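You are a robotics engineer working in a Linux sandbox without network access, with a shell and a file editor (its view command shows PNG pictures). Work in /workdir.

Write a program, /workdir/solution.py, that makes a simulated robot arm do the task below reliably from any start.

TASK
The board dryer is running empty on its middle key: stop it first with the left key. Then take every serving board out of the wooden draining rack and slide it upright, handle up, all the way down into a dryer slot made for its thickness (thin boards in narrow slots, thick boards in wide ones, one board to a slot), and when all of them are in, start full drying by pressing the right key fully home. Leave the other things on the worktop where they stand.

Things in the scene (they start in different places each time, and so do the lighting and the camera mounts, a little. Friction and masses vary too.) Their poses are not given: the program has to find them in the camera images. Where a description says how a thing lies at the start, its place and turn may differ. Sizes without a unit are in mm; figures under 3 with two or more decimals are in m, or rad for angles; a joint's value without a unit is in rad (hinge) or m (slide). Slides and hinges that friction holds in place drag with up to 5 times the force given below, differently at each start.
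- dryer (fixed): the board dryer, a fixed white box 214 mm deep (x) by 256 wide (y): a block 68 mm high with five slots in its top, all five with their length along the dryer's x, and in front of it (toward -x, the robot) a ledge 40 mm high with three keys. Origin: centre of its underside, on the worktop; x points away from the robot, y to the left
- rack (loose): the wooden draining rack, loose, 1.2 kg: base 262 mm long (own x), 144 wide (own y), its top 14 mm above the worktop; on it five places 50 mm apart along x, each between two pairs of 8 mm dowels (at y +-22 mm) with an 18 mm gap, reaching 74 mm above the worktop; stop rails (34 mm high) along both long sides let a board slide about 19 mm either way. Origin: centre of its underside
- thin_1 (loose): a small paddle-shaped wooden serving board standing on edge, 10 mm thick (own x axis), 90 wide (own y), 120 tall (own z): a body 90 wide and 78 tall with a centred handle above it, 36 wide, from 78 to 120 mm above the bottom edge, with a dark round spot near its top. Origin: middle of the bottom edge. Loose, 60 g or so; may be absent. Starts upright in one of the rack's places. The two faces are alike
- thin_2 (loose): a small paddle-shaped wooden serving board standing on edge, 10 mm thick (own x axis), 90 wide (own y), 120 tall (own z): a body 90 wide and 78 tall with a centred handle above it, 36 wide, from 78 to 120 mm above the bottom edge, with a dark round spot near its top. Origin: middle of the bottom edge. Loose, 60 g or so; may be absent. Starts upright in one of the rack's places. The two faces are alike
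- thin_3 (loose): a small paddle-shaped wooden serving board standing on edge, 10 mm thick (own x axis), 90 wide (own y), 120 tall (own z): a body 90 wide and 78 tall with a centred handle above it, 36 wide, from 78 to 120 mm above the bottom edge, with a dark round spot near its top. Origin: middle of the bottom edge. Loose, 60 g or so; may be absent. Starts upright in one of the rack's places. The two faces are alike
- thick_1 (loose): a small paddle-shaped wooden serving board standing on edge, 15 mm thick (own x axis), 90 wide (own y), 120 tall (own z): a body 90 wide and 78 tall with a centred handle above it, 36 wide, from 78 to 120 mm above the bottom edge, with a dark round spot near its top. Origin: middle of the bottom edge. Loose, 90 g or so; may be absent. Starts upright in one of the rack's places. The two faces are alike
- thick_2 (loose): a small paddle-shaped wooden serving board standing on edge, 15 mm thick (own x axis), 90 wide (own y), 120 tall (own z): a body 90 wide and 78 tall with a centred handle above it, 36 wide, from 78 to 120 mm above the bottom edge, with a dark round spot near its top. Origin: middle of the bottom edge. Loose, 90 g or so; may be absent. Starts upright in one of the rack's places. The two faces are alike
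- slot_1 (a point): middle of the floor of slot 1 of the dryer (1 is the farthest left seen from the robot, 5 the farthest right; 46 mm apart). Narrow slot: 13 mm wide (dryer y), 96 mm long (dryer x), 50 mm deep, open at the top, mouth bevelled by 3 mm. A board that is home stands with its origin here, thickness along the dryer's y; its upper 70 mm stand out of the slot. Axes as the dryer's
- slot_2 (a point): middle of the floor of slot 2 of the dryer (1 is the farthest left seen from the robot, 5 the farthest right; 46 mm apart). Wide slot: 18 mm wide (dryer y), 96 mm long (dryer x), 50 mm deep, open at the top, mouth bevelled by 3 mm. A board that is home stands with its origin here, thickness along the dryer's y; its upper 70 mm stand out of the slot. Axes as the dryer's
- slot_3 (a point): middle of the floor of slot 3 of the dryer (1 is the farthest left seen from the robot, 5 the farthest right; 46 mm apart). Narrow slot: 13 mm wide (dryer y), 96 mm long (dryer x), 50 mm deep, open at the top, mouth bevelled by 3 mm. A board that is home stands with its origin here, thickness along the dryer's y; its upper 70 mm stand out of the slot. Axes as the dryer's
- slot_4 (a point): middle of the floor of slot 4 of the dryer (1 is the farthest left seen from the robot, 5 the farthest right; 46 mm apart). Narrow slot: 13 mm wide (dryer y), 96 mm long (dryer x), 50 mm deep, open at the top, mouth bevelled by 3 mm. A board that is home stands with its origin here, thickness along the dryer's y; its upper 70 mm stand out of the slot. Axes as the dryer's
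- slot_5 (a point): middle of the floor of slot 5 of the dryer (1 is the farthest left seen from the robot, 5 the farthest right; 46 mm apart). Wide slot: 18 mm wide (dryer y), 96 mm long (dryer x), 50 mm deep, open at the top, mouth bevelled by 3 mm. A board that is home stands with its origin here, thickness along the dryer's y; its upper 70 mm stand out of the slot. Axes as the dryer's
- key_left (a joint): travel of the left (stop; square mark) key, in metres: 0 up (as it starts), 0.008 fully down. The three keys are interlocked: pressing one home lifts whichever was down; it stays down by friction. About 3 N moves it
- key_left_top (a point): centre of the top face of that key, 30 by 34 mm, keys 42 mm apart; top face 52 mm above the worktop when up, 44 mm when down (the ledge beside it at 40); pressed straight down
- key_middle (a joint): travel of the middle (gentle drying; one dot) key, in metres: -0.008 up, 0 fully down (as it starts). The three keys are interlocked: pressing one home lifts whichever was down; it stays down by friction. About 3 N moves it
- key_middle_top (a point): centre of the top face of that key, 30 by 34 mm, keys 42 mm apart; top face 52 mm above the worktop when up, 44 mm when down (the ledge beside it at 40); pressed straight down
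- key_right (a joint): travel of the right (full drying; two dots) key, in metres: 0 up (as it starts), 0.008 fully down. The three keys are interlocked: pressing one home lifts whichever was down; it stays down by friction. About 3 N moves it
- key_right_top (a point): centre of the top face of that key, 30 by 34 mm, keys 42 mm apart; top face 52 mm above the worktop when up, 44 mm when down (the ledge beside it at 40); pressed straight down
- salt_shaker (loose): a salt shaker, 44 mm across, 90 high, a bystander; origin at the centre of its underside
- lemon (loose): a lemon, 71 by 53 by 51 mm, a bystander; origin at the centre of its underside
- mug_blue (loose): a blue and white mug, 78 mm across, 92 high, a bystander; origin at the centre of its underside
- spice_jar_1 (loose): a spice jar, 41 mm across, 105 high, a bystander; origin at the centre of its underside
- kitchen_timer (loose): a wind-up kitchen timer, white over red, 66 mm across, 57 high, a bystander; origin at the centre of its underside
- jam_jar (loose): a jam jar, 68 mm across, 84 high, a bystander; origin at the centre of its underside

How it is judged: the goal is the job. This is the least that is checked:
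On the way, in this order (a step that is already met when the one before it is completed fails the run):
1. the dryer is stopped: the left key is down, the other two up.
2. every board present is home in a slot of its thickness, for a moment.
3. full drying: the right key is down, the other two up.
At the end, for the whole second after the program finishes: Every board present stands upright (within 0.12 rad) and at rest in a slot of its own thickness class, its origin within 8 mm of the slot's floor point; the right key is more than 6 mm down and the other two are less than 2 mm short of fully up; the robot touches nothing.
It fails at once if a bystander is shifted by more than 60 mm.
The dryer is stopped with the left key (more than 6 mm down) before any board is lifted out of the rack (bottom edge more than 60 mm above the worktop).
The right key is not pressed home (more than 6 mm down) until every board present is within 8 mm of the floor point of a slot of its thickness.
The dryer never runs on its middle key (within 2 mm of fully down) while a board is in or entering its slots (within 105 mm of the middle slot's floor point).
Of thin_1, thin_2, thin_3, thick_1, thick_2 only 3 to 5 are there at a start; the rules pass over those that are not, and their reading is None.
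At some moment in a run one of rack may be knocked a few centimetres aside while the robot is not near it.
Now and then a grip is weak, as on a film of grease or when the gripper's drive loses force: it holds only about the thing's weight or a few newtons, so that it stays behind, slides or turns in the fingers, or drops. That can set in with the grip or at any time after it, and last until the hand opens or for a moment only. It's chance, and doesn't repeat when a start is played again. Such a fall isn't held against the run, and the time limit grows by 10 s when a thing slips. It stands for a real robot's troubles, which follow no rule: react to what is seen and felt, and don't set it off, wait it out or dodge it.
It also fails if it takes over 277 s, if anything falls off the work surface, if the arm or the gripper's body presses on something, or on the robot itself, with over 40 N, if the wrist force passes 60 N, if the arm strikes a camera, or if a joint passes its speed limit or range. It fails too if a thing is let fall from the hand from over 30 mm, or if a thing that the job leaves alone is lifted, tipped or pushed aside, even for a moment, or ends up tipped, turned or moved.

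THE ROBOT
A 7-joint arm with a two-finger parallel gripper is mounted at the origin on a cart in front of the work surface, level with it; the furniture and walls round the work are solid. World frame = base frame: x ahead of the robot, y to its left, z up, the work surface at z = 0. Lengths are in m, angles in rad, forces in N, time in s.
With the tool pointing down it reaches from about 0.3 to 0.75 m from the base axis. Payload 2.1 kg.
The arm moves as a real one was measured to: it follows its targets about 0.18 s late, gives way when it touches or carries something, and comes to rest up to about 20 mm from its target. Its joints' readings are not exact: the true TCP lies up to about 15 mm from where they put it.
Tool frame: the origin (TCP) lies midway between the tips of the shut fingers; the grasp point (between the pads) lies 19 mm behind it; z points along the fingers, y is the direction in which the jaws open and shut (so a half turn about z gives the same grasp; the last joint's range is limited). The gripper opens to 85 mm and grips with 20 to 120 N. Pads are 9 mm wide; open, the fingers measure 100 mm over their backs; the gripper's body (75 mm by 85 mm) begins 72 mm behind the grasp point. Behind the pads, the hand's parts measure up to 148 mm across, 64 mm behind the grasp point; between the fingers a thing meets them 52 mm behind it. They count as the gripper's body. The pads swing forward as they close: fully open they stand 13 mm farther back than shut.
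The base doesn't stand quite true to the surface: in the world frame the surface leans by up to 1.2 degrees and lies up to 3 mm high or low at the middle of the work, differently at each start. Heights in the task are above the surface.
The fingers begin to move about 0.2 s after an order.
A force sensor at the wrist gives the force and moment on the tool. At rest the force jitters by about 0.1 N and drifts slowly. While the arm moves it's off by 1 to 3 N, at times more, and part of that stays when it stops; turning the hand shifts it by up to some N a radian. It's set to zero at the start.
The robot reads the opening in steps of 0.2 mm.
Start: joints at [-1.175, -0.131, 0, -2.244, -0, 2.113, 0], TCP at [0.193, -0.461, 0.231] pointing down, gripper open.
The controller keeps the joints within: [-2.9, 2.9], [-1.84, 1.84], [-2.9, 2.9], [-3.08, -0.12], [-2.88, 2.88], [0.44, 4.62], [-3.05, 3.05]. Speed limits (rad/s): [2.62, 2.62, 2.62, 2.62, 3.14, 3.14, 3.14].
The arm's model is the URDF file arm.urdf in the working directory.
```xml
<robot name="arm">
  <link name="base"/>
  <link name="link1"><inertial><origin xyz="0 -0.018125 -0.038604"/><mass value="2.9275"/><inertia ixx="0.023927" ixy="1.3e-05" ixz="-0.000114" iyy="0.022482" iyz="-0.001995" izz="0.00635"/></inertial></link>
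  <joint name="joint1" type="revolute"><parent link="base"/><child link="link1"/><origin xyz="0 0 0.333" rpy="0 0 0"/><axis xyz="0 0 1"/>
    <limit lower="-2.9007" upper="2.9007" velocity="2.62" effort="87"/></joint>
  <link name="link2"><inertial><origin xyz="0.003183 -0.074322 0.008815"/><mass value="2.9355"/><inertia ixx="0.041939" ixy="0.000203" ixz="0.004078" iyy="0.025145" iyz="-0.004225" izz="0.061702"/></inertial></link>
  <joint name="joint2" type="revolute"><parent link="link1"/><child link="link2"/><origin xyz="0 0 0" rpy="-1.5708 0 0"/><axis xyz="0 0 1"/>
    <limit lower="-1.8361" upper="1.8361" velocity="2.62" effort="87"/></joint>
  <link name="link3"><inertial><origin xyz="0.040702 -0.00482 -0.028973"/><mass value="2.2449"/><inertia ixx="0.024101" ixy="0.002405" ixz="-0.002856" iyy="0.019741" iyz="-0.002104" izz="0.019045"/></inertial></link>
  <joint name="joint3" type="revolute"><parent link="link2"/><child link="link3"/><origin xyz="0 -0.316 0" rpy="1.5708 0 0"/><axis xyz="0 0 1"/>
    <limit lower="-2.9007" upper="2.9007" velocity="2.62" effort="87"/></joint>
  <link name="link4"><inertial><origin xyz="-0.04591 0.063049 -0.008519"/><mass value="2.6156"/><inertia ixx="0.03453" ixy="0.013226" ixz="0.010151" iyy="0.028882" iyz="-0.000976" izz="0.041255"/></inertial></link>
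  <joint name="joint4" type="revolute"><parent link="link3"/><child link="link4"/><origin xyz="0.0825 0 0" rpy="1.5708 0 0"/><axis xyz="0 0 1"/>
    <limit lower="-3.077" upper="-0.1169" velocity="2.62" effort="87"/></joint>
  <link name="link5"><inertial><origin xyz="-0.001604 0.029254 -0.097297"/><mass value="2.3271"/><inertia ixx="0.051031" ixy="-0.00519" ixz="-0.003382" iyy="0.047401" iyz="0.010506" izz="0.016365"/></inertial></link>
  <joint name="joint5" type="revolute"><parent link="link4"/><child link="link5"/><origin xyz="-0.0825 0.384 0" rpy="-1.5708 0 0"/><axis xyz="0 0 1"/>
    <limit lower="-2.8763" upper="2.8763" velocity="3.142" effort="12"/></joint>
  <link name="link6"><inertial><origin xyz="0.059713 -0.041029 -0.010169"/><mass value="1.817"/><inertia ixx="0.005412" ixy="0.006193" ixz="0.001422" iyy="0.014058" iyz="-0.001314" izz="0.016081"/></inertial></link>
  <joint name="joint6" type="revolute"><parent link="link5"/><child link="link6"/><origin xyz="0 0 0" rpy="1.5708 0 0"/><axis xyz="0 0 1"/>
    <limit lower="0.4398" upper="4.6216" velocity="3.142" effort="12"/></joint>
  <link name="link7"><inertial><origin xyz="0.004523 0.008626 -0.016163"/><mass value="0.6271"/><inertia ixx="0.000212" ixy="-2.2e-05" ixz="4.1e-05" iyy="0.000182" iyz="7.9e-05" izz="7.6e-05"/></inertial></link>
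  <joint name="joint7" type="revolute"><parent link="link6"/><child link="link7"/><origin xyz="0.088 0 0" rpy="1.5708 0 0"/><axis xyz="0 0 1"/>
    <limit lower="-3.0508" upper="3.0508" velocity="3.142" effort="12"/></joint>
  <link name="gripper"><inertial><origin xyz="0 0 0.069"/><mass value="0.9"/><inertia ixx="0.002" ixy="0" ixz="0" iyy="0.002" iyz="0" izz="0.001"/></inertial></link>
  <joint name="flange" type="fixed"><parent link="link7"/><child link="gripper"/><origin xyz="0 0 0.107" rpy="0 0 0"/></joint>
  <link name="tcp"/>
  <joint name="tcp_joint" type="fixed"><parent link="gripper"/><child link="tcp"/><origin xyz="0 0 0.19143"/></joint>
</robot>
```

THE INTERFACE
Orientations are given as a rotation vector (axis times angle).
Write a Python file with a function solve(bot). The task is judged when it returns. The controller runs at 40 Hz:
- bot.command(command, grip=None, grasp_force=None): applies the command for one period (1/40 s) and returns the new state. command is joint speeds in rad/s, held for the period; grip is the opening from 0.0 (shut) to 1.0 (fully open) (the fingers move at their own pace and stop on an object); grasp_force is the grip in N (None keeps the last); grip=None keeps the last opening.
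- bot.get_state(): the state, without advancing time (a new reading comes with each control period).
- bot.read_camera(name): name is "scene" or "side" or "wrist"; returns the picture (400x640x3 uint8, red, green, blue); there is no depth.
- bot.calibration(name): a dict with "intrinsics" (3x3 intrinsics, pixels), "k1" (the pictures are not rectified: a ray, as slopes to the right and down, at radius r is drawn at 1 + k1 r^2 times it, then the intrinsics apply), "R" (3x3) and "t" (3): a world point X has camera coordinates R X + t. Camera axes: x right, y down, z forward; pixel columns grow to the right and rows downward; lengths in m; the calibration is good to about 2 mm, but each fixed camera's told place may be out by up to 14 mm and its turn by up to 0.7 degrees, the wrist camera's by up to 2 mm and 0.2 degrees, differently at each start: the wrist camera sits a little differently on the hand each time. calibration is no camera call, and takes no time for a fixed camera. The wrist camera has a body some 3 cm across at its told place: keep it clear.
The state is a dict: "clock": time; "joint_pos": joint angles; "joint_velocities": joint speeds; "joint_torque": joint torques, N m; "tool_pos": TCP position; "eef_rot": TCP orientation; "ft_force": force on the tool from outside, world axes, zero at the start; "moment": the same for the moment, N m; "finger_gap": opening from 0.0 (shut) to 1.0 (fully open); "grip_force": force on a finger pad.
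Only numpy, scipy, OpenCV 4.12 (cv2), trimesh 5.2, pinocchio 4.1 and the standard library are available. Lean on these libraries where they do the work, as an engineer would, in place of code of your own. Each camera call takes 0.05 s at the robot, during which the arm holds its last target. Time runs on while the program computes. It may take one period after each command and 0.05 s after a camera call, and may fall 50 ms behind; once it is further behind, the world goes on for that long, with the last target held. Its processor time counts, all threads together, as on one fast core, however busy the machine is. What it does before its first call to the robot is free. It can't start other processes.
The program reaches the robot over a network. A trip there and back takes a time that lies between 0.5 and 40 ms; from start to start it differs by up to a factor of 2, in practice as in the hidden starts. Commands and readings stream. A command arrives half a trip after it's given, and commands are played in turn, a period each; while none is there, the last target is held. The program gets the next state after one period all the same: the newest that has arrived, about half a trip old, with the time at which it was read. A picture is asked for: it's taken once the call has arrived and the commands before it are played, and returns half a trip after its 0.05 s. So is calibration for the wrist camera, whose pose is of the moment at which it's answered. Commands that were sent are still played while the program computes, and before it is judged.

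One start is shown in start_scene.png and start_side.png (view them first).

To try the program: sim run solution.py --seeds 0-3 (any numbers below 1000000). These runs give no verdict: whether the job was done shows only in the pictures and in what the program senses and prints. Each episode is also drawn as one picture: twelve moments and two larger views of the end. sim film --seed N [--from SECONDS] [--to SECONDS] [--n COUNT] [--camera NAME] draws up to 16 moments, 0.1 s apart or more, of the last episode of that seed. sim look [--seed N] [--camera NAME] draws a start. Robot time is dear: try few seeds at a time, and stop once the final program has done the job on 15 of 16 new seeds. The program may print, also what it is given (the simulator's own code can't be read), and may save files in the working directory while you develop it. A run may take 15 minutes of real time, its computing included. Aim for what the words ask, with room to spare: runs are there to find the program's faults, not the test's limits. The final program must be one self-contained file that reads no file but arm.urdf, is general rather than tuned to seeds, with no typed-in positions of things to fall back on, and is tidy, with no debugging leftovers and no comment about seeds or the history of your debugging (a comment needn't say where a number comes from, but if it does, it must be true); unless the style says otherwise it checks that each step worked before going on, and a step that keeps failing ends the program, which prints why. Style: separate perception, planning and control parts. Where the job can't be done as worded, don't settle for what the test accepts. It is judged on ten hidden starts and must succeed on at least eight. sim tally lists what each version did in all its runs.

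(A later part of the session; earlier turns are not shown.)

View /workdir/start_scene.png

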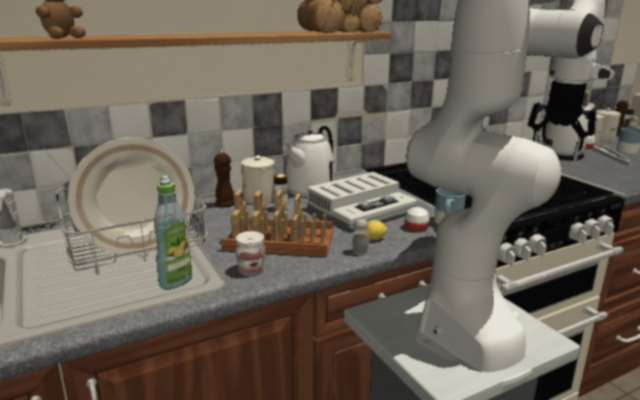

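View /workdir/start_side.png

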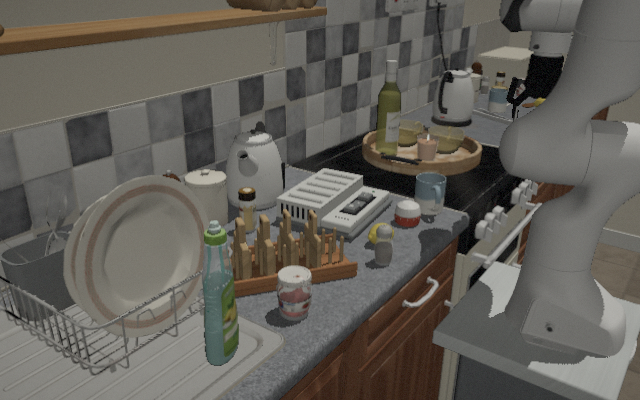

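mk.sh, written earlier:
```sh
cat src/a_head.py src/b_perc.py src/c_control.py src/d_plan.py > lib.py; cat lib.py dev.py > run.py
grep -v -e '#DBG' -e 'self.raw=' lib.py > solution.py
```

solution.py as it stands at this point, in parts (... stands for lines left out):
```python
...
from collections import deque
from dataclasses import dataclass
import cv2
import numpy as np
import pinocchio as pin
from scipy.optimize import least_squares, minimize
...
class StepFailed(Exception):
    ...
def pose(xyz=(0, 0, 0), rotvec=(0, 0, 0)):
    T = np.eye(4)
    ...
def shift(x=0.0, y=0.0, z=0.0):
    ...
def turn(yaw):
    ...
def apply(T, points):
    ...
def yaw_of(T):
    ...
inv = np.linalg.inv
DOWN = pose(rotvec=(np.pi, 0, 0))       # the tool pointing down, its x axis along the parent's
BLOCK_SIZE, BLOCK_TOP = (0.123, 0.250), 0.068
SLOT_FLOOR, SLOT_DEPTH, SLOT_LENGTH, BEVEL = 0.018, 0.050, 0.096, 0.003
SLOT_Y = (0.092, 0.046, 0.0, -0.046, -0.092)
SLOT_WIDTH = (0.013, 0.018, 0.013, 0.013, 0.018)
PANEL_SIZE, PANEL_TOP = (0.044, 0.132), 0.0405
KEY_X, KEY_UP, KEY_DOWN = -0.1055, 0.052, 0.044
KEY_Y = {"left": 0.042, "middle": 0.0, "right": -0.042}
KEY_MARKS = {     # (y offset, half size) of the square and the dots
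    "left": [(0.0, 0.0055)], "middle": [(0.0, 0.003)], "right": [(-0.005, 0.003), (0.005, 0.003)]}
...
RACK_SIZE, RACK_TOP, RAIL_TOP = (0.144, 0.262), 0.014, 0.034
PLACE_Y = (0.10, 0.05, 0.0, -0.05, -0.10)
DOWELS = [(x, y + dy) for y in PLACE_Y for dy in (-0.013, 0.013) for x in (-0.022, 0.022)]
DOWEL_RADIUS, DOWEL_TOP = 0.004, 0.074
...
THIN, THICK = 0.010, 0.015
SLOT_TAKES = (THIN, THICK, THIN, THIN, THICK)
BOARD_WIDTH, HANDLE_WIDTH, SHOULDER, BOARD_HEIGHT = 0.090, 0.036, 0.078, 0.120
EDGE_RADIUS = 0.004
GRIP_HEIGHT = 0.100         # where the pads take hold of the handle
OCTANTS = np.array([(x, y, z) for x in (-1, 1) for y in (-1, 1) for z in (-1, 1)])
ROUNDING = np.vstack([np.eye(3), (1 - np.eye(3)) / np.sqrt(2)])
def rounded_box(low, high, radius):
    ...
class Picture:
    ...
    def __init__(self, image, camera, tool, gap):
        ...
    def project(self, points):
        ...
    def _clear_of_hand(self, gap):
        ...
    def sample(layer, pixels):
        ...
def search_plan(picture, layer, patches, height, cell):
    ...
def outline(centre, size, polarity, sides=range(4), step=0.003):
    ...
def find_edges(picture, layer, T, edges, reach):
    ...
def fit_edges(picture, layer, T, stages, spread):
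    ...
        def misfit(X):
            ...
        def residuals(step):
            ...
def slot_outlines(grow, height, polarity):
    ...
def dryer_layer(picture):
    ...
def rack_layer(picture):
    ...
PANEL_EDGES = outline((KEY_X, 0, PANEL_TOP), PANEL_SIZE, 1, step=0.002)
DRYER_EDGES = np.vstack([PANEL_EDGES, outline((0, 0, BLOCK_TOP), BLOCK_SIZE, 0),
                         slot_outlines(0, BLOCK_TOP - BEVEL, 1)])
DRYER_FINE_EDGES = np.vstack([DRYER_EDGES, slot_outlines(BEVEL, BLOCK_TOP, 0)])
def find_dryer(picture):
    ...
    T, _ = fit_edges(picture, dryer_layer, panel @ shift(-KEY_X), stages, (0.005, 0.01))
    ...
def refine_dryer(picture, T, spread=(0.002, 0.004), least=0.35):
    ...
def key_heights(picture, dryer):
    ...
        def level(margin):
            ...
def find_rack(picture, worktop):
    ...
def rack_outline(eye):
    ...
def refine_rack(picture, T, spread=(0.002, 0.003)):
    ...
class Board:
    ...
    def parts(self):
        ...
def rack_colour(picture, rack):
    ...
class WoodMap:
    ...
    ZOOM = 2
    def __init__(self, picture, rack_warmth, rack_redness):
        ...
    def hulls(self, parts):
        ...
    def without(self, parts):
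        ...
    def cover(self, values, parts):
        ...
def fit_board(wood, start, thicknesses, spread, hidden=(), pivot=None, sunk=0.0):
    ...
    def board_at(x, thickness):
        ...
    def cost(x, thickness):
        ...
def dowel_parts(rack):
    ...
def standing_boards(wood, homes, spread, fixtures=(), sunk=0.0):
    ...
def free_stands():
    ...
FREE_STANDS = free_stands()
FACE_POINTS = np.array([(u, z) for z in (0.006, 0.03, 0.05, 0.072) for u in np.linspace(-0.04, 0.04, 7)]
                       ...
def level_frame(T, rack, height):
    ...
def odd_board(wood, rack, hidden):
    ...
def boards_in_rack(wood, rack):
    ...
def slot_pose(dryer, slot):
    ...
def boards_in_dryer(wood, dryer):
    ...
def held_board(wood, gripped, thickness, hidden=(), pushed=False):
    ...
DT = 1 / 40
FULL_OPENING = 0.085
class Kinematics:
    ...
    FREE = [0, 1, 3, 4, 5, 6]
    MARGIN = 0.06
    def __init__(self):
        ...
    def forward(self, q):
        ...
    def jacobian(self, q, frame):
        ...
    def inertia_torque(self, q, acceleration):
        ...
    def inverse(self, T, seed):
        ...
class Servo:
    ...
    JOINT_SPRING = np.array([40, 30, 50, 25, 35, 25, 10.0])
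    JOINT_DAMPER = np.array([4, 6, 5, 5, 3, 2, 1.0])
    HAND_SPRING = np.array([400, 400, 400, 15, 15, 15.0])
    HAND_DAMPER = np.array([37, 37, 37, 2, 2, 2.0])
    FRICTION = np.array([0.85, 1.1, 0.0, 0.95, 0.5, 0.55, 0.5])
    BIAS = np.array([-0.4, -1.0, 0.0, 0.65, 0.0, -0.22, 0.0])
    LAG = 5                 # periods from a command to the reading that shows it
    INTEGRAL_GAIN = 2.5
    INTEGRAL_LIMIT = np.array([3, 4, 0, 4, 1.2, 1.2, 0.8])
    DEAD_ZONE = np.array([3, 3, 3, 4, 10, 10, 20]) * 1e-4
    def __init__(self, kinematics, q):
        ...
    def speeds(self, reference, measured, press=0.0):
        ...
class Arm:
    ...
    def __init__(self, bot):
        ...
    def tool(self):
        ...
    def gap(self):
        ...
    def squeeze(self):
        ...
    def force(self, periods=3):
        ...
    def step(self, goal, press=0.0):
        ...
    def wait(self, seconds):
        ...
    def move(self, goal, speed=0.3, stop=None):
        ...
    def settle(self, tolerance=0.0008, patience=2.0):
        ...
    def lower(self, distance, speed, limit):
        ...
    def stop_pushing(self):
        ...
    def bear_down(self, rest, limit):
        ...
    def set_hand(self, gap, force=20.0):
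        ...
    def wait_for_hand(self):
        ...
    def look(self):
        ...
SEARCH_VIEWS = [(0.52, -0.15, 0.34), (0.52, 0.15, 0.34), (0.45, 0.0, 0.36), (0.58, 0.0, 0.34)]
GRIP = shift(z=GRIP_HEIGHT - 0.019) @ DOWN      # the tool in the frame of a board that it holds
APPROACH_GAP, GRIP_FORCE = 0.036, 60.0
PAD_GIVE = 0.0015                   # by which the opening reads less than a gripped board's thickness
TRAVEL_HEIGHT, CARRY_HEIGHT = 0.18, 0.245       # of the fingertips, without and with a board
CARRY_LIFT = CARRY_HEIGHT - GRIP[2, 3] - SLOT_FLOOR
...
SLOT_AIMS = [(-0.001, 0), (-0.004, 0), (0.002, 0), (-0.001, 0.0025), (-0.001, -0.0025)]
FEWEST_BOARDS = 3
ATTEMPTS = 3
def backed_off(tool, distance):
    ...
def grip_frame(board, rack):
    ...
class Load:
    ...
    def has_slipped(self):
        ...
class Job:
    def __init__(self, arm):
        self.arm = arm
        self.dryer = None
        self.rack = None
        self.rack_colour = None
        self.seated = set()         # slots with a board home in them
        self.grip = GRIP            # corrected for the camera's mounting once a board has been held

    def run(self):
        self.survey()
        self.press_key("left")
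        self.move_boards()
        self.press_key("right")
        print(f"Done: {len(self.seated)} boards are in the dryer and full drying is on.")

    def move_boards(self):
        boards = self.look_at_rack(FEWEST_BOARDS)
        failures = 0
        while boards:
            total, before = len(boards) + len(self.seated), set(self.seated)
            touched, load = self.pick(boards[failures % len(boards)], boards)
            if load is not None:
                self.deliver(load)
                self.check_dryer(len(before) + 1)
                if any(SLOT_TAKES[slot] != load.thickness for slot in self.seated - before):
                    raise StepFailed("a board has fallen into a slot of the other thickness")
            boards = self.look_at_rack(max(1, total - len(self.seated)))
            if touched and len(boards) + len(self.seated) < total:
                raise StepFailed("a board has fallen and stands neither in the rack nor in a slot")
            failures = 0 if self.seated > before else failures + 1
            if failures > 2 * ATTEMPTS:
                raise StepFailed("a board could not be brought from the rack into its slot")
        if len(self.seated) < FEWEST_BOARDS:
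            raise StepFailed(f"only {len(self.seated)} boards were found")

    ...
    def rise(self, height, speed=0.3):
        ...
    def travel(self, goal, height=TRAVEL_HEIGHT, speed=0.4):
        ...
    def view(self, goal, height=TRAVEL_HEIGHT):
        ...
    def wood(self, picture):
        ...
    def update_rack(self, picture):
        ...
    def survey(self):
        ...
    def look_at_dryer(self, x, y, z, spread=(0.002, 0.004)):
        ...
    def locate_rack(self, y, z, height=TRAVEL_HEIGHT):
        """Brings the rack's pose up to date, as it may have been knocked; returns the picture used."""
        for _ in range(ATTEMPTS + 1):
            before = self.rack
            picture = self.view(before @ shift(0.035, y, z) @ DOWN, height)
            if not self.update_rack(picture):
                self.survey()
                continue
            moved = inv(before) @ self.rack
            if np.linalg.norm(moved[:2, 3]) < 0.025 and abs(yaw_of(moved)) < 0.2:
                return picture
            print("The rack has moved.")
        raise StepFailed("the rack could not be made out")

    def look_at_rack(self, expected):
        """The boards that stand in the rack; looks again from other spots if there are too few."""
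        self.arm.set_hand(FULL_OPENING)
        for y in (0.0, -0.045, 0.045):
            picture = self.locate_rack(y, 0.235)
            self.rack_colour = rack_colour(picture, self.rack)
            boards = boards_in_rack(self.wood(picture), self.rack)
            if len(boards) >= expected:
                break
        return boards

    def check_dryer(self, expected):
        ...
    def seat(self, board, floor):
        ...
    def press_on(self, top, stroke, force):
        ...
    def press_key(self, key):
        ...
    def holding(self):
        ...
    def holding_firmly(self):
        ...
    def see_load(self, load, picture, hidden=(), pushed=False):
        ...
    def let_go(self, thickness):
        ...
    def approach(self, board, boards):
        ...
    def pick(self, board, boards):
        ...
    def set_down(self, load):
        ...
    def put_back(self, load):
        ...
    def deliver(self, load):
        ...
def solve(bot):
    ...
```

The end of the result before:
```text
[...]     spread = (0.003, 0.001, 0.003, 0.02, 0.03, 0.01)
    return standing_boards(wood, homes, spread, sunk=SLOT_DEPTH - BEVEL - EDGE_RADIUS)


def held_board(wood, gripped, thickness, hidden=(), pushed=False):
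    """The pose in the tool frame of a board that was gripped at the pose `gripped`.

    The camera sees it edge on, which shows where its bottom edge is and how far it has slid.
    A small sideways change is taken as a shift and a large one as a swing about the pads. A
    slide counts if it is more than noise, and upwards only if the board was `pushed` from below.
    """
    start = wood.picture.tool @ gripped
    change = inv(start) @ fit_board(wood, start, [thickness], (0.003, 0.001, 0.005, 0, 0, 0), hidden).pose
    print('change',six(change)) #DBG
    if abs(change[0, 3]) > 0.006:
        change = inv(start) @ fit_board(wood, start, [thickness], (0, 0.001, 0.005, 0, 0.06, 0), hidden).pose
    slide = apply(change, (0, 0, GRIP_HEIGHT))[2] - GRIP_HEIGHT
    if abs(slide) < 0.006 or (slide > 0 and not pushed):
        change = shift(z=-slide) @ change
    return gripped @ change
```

```bash
cd /workdir && sim film --seed 107 --from 17 --to 24 --n 16 --camera side; sim film --seed 107 --from 17 --to 24 --n 16 --camera wrist; ls -t pics | head -3
```

```bash
cd /workdir && cat src/c_control.py
```

```text
picture: /workdir/pics/part_2_107.png
picture: /workdir/pics/part_3_107.png
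part_3_107.png
part_2_107.png
film_45_107.png
```

```text

# ======================================================================================
# Control
# ======================================================================================

DT = 1 / 40
FULL_OPENING = 0.085


class Kinematics:
    """The arm's model. Joint 3 is left where it is, which gives one posture for each tool pose."""

    FREE = [0, 1, 3, 4, 5, 6]
    MARGIN = 0.06

    def __init__(self):
        self.model = pin.buildModelFromUrdf("arm.urdf")
        self.data = self.model.createData()
        self.tcp = self.model.getFrameId("tcp")
        self.flange = self.model.getFrameId("gripper")

    def forward(self, q):
        pin.framesForwardKinematics(self.model, self.data, q)
        return self.data.oMf[self.tcp].homogeneous.copy()

    def jacobian(self, q, frame):
        return pin.computeFrameJacobian(self.model, self.data, q, frame, pin.LOCAL_WORLD_ALIGNED)

    def inertia_torque(self, q, acceleration):
        rest = np.zeros(7)
        loaded = pin.rnea(self.model, self.data, q, rest, acceleration).copy()
        return loaded - pin.rnea(self.model, self.data, q, rest, rest)

    def inverse(self, T, seed):
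        q = seed.copy()
        for _ in range(60):
            now = self.forward(q)
            error = np.r_[T[:3, 3] - now[:3, 3], pin.log3(T[:3, :3] @ now[:3, :3].T)]
            if np.linalg.norm(error) < 1e-6:
                break
            J = self.jacobian(q, self.tcp)[:, self.FREE]
            q[self.FREE] += np.clip(np.linalg.solve(J.T @ J + 1e-6 * np.eye(6), J.T @ error), -0.3, 0.3)
        inside = (np.all(q > self.model.lowerPositionLimit + self.MARGIN)
                  and np.all(q < self.model.upperPositionLimit - self.MARGIN))
        if np.linalg.norm(error) > 1e-4 or not inside:
            raise StepFailed(f"the tool cannot reach {T[:3, 3].round(3)}")
        return q


class Servo:
    """Makes the soft, sticky joints follow a reference.

    The arm acts as a spring and damper towards its target, with dry friction in each joint
    (the figures approximate its recorded moves). The target is led by as much as that takes,
    and an integral term takes up the rest.
    """

    JOINT_SPRING = np.array([40, 30, 50, 25, 35, 25, 10.0])
    JOINT_DAMPER = np.array([4, 6, 5, 5, 3, 2, 1.0])
    HAND_SPRING = np.array([400, 400, 400, 15, 15, 15.0])
    HAND_DAMPER = np.array([37, 37, 37, 2, 2, 2.0])
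    FRICTION = np.array([0.85, 1.1, 0.0, 0.95, 0.5, 0.55, 0.5])
    BIAS = np.array([-0.4, -1.0, 0.0, 0.65, 0.0, -0.22, 0.0])
    LAG = 5                 # periods from a command to the reading that shows it
    INTEGRAL_GAIN = 2.5
    INTEGRAL_LIMIT = np.array([3, 4, 0, 4, 1.2, 1.2, 0.8])
    DEAD_ZONE = np.array([3, 3, 3, 4, 10, 10, 20]) * 1e-4

    def __init__(self, kinematics, q):
        self.kin = kinematics
        self.target = q.copy()
        self.history = deque([q.copy()] * (self.LAG + 1), maxlen=self.LAG + 1)
        self.integral = np.zeros(7)
        self.push = np.zeros(7)

    def speeds(self, reference, measured, press=0.0):
        """The joint speeds to command for this period; the tool bears down with `press` newtons."""
        h = self.history
        velocity = (reference - h[-1]) / DT
        acceleration = np.clip((velocity - (h[-1] - h[-2]) / DT) / DT, -4, 4)
        h.append(reference.copy())
        error = h[0] - measured
        J = self.kin.jacobian(reference, self.kin.flange)
        spring = np.diag(self.JOINT_SPRING) + J.T @ (self.HAND_SPRING[:, None] * J)
        damper = np.diag(self.JOINT_DAMPER) + J.T @ (self.HAND_DAMPER[:, None] * J)
        outside = error - np.clip(error, -self.DEAD_ZONE, self.DEAD_ZONE)
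        wanted = np.clip((velocity + 4.0 * outside) / 0.003, -1, 1)
        self.push += 0.5 * (0.85 * wanted - self.push)
        if not press:
            self.integral += self.INTEGRAL_GAIN * DT * spring @ error
            self.integral = np.clip(self.integral, -self.INTEGRAL_LIMIT, self.INTEGRAL_LIMIT)
        torque = (damper @ velocity + self.kin.inertia_torque(reference, acceleration)
                  + self.FRICTION * self.push + self.BIAS + self.integral
                  - press * self.kin.jacobian(reference, self.kin.tcp)[2])
        speeds = np.clip((reference + np.linalg.solve(spring, torque) - self.target) / DT, -2.2, 2.2)
        self.target += speeds * DT
        return speeds


class Arm:
    """Straight-line tool moves, the hand, the wrist sensor and the wrist camera."""

    def __init__(self, bot):
        self.kin = Kinematics()
        self.bot = bot
        self.state = bot.get_state()
        self.reference = np.array(self.state["joint_pos"])
        self.servo = Servo(self.kin, self.reference)
        self.goal = self.kin.forward(self.reference)
        self.forces = deque([np.zeros(3)], maxlen=12)
        self.hand = {}
        told = bot.calibration("wrist")
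        to_camera = shift(*told["t"])
        to_camera[:3, :3] = told["R"]
        self.camera = (np.asarray(told["intrinsics"]), told["k1"], to_camera @ self.goal)

    @property
    def tool(self):
        """The tool's pose as the joints read."""
        return self.kin.forward(np.array(self.state["joint_pos"]))

    @property
    def gap(self):
        return self.state["finger_gap"] * FULL_OPENING

    @property
    def squeeze(self):
        return self.state["grip_force"]

    def force(self, periods=3):
        """The wrist force, averaged over the last periods."""
        return np.mean(list(self.forces)[-periods:], axis=0)

    def step(self, goal, press=0.0):
        """Heads for a tool pose for one period."""
        measured = np.array(self.state["joint_pos"])
        seed = self.reference.copy()
        seed[2] = measured[2]
        self.reference = self.kin.inverse(goal, seed)
        self.goal = goal
        self.state = self.bot.command(self.servo.speeds(self.reference, measured, press), **self.hand)
        self.forces.append(np.array(self.state["ft_force"]))

    def wait(self, seconds):
        for _ in range(round(seconds / DT)):
            self.step(self.goal)

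    def move(self, goal, speed=0.3, stop=None):
        """Moves smoothly to a pose, at most at `speed`. Returns False if `stop()` cut it short."""
        start = self.goal
        travel = goal[:3, 3] - start[:3, 3]
        swing = yaw_of(goal) - yaw_of(start)
        lean = [pin.log3((turn(-yaw_of(T)) @ T @ DOWN)[:3, :3]) for T in (start, goal)]
        distance = np.linalg.norm(travel)
        seconds = max(1.88 * distance / speed, 1.88 * abs(swing) / 1.6, 2.6 * np.sqrt(distance), 0.3)
        phase, rate, stopping = 0.0, 1.0, False
        while phase < 1 and rate > 0:
            phase = min(1.0, phase + rate * DT / seconds)
            u = phase ** 3 * (10 - 15 * phase + 6 * phase ** 2)
            self.step(shift(*(start[:3, 3] + u * travel)) @ turn(yaw_of(start) + u * swing)
                      @ pose(rotvec=lean[0] + u * (lean[1] - lean[0])) @ DOWN)
            stopping = stopping or bool(stop and stop())
            rate -= 0.125 * stopping
        return not stopping

    def settle(self, tolerance=0.0008, patience=2.0):
        """Waits until the tool rests at its goal, or for `patience` seconds."""
        recent = deque(maxlen=5)
        for _ in range(round(patience / DT)):
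            self.step(self.goal)
            error = inv(self.goal) @ self.tool
            recent.append(apply(error, [[0.04, 0, 0.06], [-0.04, 0, 0]]) - [[0.04, 0, 0.06], [-0.04, 0, 0]])
            if len(recent) == recent.maxlen and np.ptp(recent, axis=0).max() < 0.0003 \
                    and np.abs(recent[-1]).max() < tolerance:
                return

    def lower(self, distance, speed, limit):
        """Feels its way along the tool's axis, yielding sideways, until it meets `limit` newtons.

        Returns whether it did; it then stops pushing.
        """
        start, rest = self.goal, self.force(10)
        offset, pace, lingering = np.zeros(3), 0.0, 0
        while lingering < 2 * Servo.LAG:
            push = start[:3, :3].T @ (self.force() - rest)
            if -push[2] > limit or np.linalg.norm(push[:2]) > 3 * limit:
                self.stop_pushing()
                return True
            pace = min(speed, pace + 0.15 * DT, np.sqrt(0.2 * (distance - offset[2])) + 0.003)
            offset[:2] += 0.003 * DT * (push[:2] - np.clip(push[:2], -2, 2))
            offset[2] = min(distance, offset[2] + pace * DT)
            lingering += offset[2] == distance
            self.step(start @ shift(*offset))
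        return False

    def stop_pushing(self):
        """Takes the goal back along the tool's axis to where the tool is."""
        self.move(self.goal @ shift(z=min(0.0, (inv(self.goal) @ self.tool)[2, 3])))

    def bear_down(self, rest, limit):
        """Presses harder and harder until the wrist feels `limit` newtons over `rest`, then eases off."""
        press = 0.0
        while press < 1.6 * limit and (self.force() - rest)[2] < limit:
            press += 10.0 * DT
            self.step(self.goal, press)
        for share in np.linspace(1, 0, 12):
            self.step(self.goal, press * share)

    def set_hand(self, gap, force=20.0):
        """Orders an opening; the fingers move while the arm goes on."""
        self.hand = {"grip": gap / FULL_OPENING, "grasp_force": force}

    def wait_for_hand(self):
        self.wait(0.35)
        gaps = deque(maxlen=6)
        for _ in range(60):
            self.step(self.goal)
            gaps.append(self.gap)
            if len(gaps) == gaps.maxlen and np.ptp(gaps) < 0.0003:
                return

    def look(self):
        """A wrist picture. To place anything but a held board by it, the arm must be at rest."""
        image = self.bot.read_camera("wrist")
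        self.step(self.goal)
        return Picture(image, self.camera, self.tool, self.gap)
```

View /workdir/pics/part_2_107.png

View /workdir/pics/part_3_107.png

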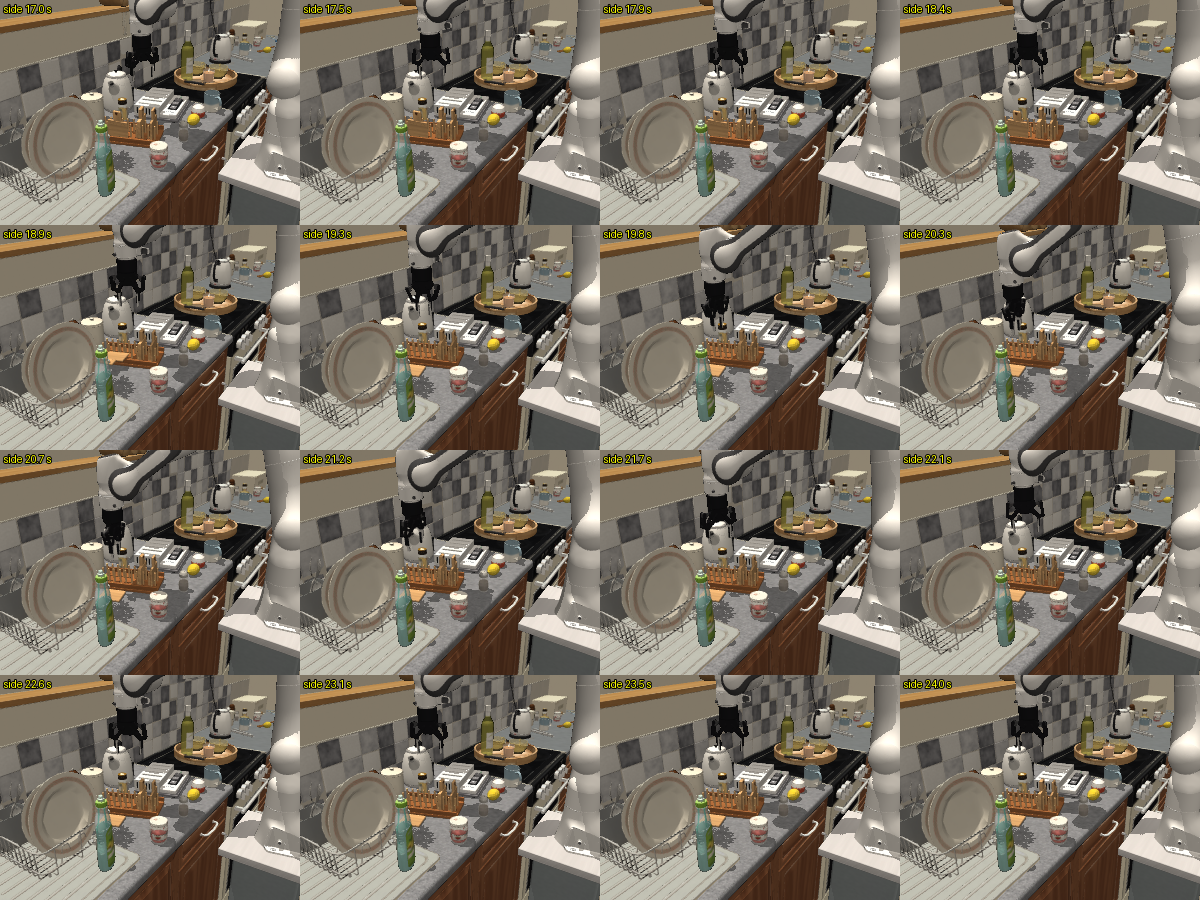

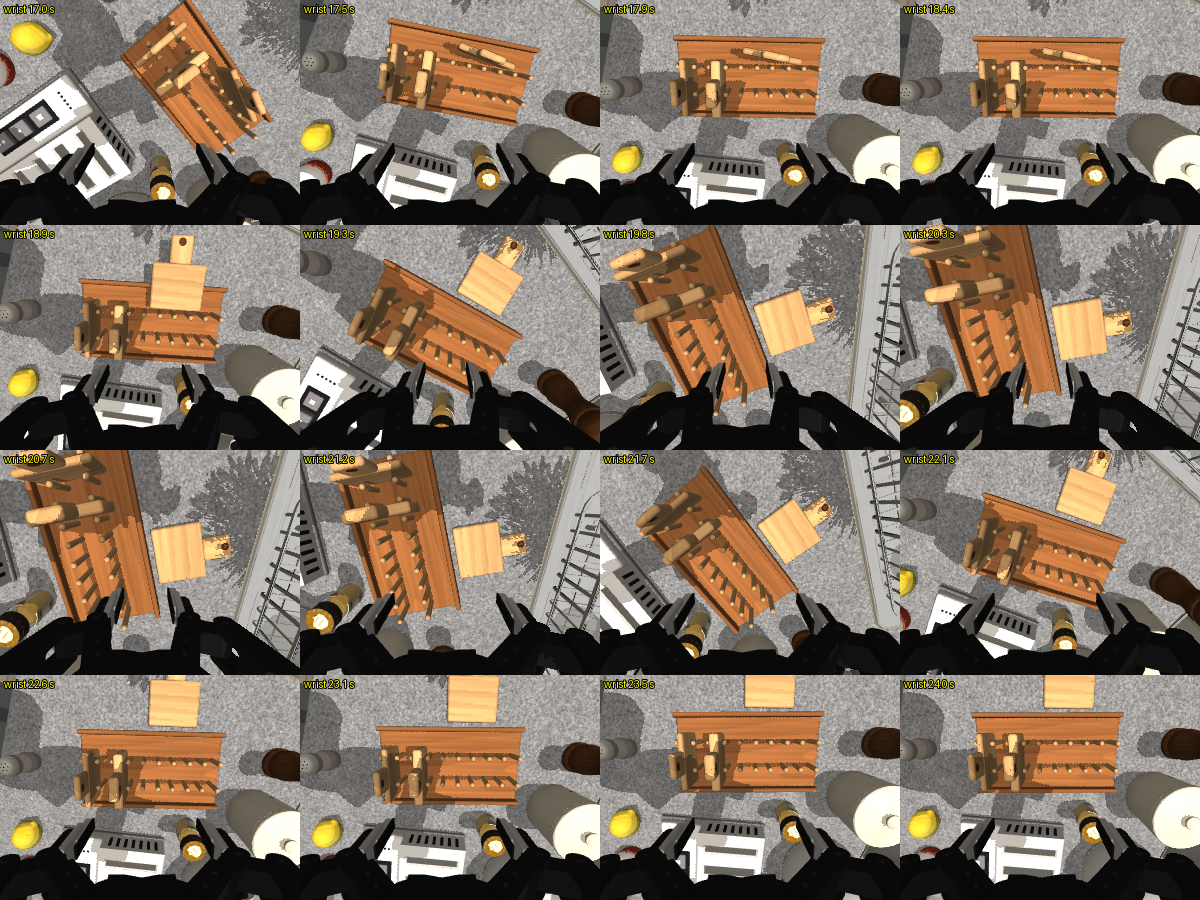

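```bash
cd /workdir && cat ld.py; ls -t d/*.txt | head -40 | while read f; do python3 - "$f" <<'E'
import sys,re,collections
c=collections.OrderedDict();m=[]
for l in open(sys.argv[1]):
    p=l.split()
    if len(p)>4 and p[2]=='rack' and p[3] in('0.01','0.015'):
        c[p[1]]=c.get(p[1],0)+1;m.append(float(p[4]))
print(sys.argv[1],list(c.values()),min(m) if m else None,l.strip()[-60:])
E
done
```

```bash
cd /workdir && python3 -c "
import cv2,numpy as np
ims=[cv2.imread(f'pics/film_45_{s}.png')[675:] for s in range(100,107)]
ims=[cv2.resize(i,None,fx=.75,fy=.75,interpolation=cv2.INTER_AREA) for i in ims]
ims.append(ims[0]*0)
cv2.imwrite('m.png',np.vstack([np.hstack(ims[i:i+2]) for i in range(0,8,2)]))"
```

View /workdir/m.png

```text
from scipy.spatial.transform import Rotation
import pickle,glob,os,time
exec(open('lib.py').read().replace("print(","(lambda *a,**k:0)("))
np.set_printoptions(precision=2,suppress=True,linewidth=170)
def load(n): return [Picture(*r[:4]) for r in pickle.load(open('d/%s.pkl'%n,'rb'))[1]]
def six(T): return np.r_[T[:3,3]*1000,np.degrees(Rotation.from_matrix(T[:3,:3]).as_euler('xyz'))]
cm=lambda x,lo,hi:cv2.applyColorMap(np.clip((x-lo)/(hi-lo)*255,0,255).astype(np.uint8),cv2.COLORMAP_TURBO)
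def big(im,k): return cv2.resize(im,None,fx=k,fy=k,interpolation=cv2.INTER_CUBIC)
def contour(p,parts,im,k,col=(255,0,0)):
    for part in parts: cv2.polylines(im,[cv2.convexHull(((p.project(part)+.5)*k-.5).round().astype(np.int32))],1,col,1)
    return im
d/r9743781.txt [3, 2, 1] 0.97 3 #33 Done: 3 boards are in the dryer and full drying is on.
d/r9391399.txt [4, 4, 3, 2, 1] 0.96 8 #43 Done: 4 boards are in the dryer and full drying is on.
d/r9355163.txt [3, 2, 2, 1, 1] 0.97 3 #37 Done: 3 boards are in the dryer and full drying is on.
d/r9335749.txt [3, 2, 1] 0.94 0 #31 Done: 3 boards are in the dryer and full drying is on.
d/r9294605.txt [3, 2, 1] 0.97 6 #30 Done: 3 boards are in the dryer and full drying is on.
d/r8966378.txt [2, 3, 2, 3, 1, 2, 2, 1, 1, 1, 1] 0.86 4 #89 Done: 3 boards are in the dryer and full drying is on.
d/r7976561.txt [5, 4, 3, 2, 1] 0.98 7 #47 Done: 5 boards are in the dryer and full drying is on.
d/r7915611.txt [3, 2, 1] 0.98 9 #31 Done: 3 boards are in the dryer and full drying is on.
d/r7890400.txt [3, 2, 1] 0.98 9 #32 Done: 3 boards are in the dryer and full drying is on.
d/r7019454.txt [] None 8 #39 Done: 4 boards are in the dryer and full drying is on.
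d/r7005480.txt [] None 2 #39 Done: 4 boards are in the dryer and full drying is on.
d/r6985311.txt [] None 5 #30 Done: 3 boards are in the dryer and full drying is on.
d/r6977222.txt [] None 1 #49 Done: 5 boards are in the dryer and full drying is on.
d/r6819659.txt [] None 3 #47 Done: 5 boards are in the dryer and full drying is on.
d/r6790961.txt [] None 8 #39 Done: 4 boards are in the dryer and full drying is on.
d/r6785927.txt [] None 5 #38 Done: 4 boards are in the dryer and full drying is on.
d/r6729805.txt [] None 2 #23 Done: 2 boards are in the dryer and full drying is on.
d/r6241960.txt [] None 5 #50 Done: 5 boards are in the dryer and full drying is on.
d/r6200703.txt [] None 2 #39 Done: 4 boards are in the dryer and full drying is on.
d/r6185310.txt [] None 8 #35 Done: 3 boards are in the dryer and full drying is on.
d/r6154327.txt [] None ard has fallen and stands neither in the rack nor in a slot.
d/r5796688.txt [] None p.float64(0.053500000000000006), 'right': np.float64(0.046)}
d/r5796558.txt [] None .float64(0.053000000000000005), 'right': np.float64(0.0455)}
d/r5719864.txt [] None float64(0.053750000000000006), 'right': np.float64(0.04625)}
d/r5674171.txt [] None 47.3 #12 Stopped: lost.
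d/r5522060.txt [] None .float64(0.053250000000000006), 'right': np.float64(0.0455)}
```

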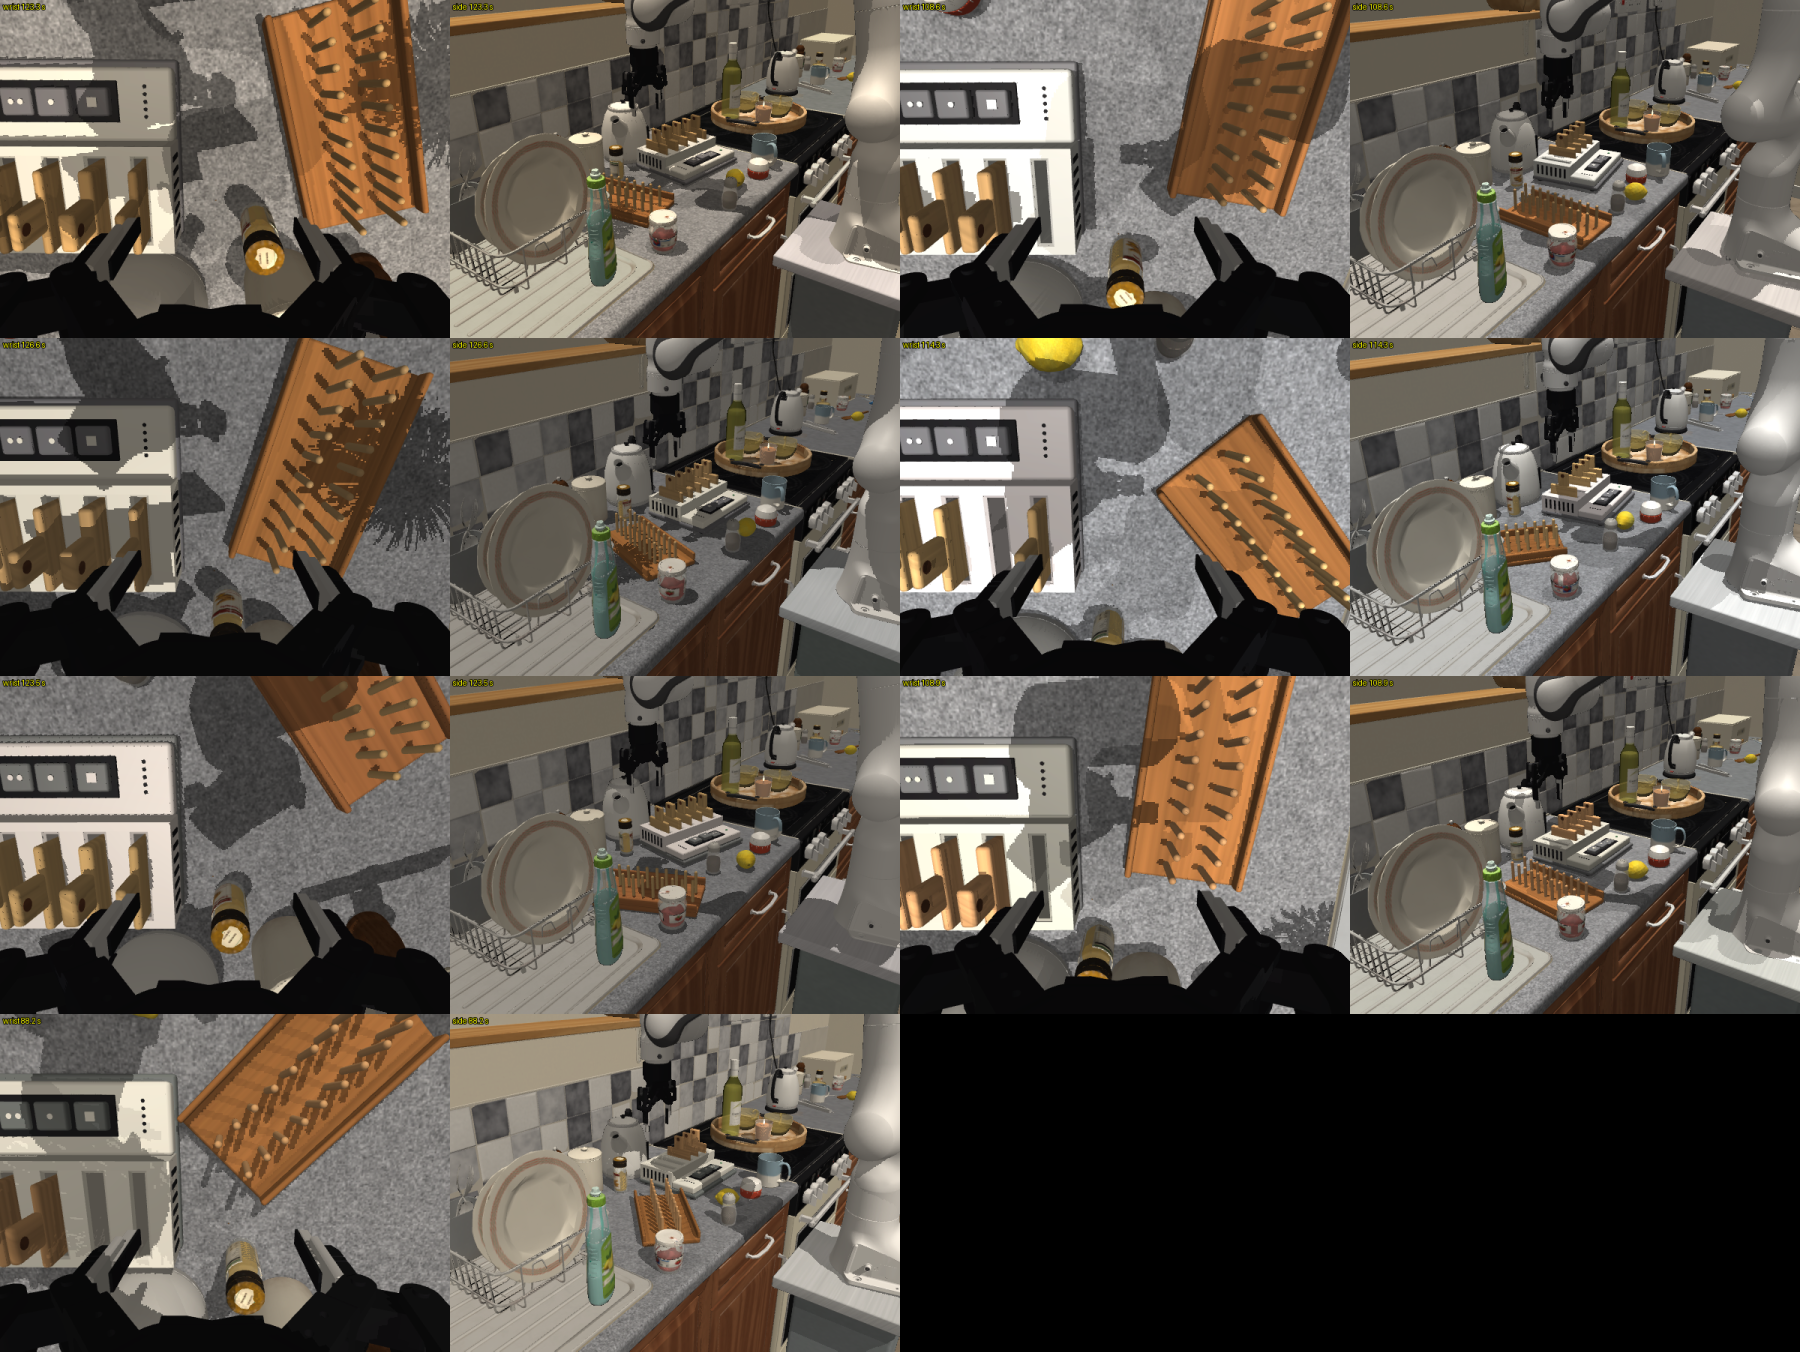

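```bash
cd /workdir && python3 - <<'E'
p='src/d_plan.py';s=open(p).read()
def rep(a,b):
    global s
    assert s.count(a)==1,a
    s=s.replace(a,b)
rep('''        self.seated = set()         # slots with a board home in them
''','''        self.total = FEWEST_BOARDS  # how many boards there are at least
        self.seated = set()         # slots with a board home in them
''')
rep('''        self.survey()
        self.press_key("left")
''','''        self.survey()
        self.look_at_rack()         # counts the boards before a knock can topple one
        self.press_key("left")
''')
rep('boards = self.look_at_rack(FEWEST_BOARDS)','boards = self.look_at_rack()')
rep('total, before = len(boards) + len(self.seated), set(self.seated)','known, before = len(boards) + len(self.seated), set(self.seated)')
rep('boards = self.look_at_rack(max(1, total - len(self.seated)))','boards = self.look_at_rack()')
rep('len(boards) + len(self.seated) < total:','len(boards) + len(self.seated) < known:')
rep('''        if len(self.seated) < FEWEST_BOARDS:
            raise StepFailed(f"only {len(self.seated)} boards were found")
''','''        if len(self.seated) < self.total:
            raise StepFailed(f"only {len(self.seated)} of {self.total} boards are in the dryer, "
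                             "and no more stand in the rack")
''')
rep('def look_at_rack(self, expected):','def look_at_rack(self):')
rep('''            if len(boards) >= expected:
                break
            print('!! too few') #DBG
''','''            if len(boards) >= max(1, self.total - len(self.seated)):
                break
            print('!! too few') #DBG
        self.total = max(self.total, len(boards) + len(self.seated))
''')
open(p,'w').write(s)
E
sh mk.sh; grep -n DBG solution.py; awk 'length>120' solution.py; grep -n "look_at_rack\|self.total" solution.py; sim run solution.py --seeds 108-115
```

```text
812:        self.total = FEWEST_BOARDS  # how many boards there are at least
818:        self.look_at_rack()         # counts the boards before a knock can topple one
825:        boards = self.look_at_rack()
835:            boards = self.look_at_rack()
841:        if len(self.seated) < self.total:
842:            raise StepFailed(f"only {len(self.seated)} of {self.total} boards are in the dryer, "
914:    def look_at_rack(self):
921:            if len(boards) >= max(1, self.total - len(self.seated)):
923:        self.total = max(self.total, len(boards) + len(self.seated))
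seed 108: ran (123.32 s, 3.85 s of it while the program computed)
  peaks (forces smoothed over 0.04 s; joint_speed as a share of its limit): {'wrist_N': 21.38, 'joint_speed': 0.63}
  printed:
    The rack has moved.
    Done: 5 boards are in the dryer and full drying is on.
seed 109: ran (122.22 s, 3.52 s of it while the program computed)
  peaks (forces smoothed over 0.04 s; joint_speed as a share of its limit): {'wrist_N': 21.54, 'joint_speed': 0.48}
  printed:
    The grip is weak or the board has slipped: setting it down to grip it anew.
    Done: 4 boards are in the dryer and full drying is on.
seed 110: ran (135.05 s, 4.38 s of it while the program computed)
  peaks (forces smoothed over 0.04 s; joint_speed as a share of its limit): {'wrist_N': 21.41, 'joint_speed': 0.7}
  printed:
    The board is not where it was seen: looking again.
    The rack has moved.
    Done: 5 boards are in the dryer and full drying is on.
seed 111: ran (124.5 s, 3.77 s of it while the program computed)
  peaks (forces smoothed over 0.04 s; joint_speed as a share of its limit): {'wrist_N': 21.53, 'joint_speed': 0.65}
  printed:
    The grip is weak or the board has slipped: setting it down to grip it anew.
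    The rack has moved.
    The board caught on the slot's mouth: backing off.
    Done: 4 boards are in the dryer and full drying is on.
seed 112: ran (107.44 s, 3.55 s of it while the program computed)
  peaks (forces smoothed over 0.04 s; joint_speed as a share of its limit): {'wrist_N': 21.36, 'joint_speed': 0.47}
  printed:
    The rack has moved.
    Done: 4 boards are in the dryer and full drying is on.
seed 113: ran (135.1 s, 4.24 s of it while the program computed)
  peaks (forces smoothed over 0.04 s; joint_speed as a share of its limit): {'wrist_N': 21.63, 'joint_speed': 0.5}
  printed:
    The grip is weak or the board has slipped: setting it down to grip it anew.
    Done: 5 boards are in the dryer and full drying is on.
seed 114: ran (102.86 s, 3.08 s of it while the program computed)
  peaks (forces smoothed over 0.04 s; joint_speed as a share of its limit): {'wrist_N': 21.34, 'joint_speed': 0.7}
  printed:
    The grip is weak or the board has slipped: setting it down to grip it anew.
    The rack has moved.
    Done: 3 boards are in the dryer and full drying is on.
seed 115: ran (110.0 s, 3.18 s of it while the program computed)
  peaks (forces smoothed over 0.04 s; joint_speed as a share of its limit): {'wrist_N': 21.31, 'joint_speed': 0.7}
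  printed:
    The rack has moved.
    Done: 4 boards are in the dryer and full drying is on.
seed 108 drawn, picture: /workdir/pics/film_53_108.png
seed 109 drawn, picture: /workdir/pics/film_53_109.png
seed 110 drawn, picture: /workdir/pics/film_53_110.png
seed 111 drawn, picture: /workdir/pics/film_53_111.png
seed 112 drawn, picture: /workdir/pics/film_53_112.png
seed 113 drawn, picture: /workdir/pics/film_53_113.png
seed 114 drawn, picture: /workdir/pics/film_53_114.png
seed 115 drawn, picture: /workdir/pics/film_53_115.png
8 run
```

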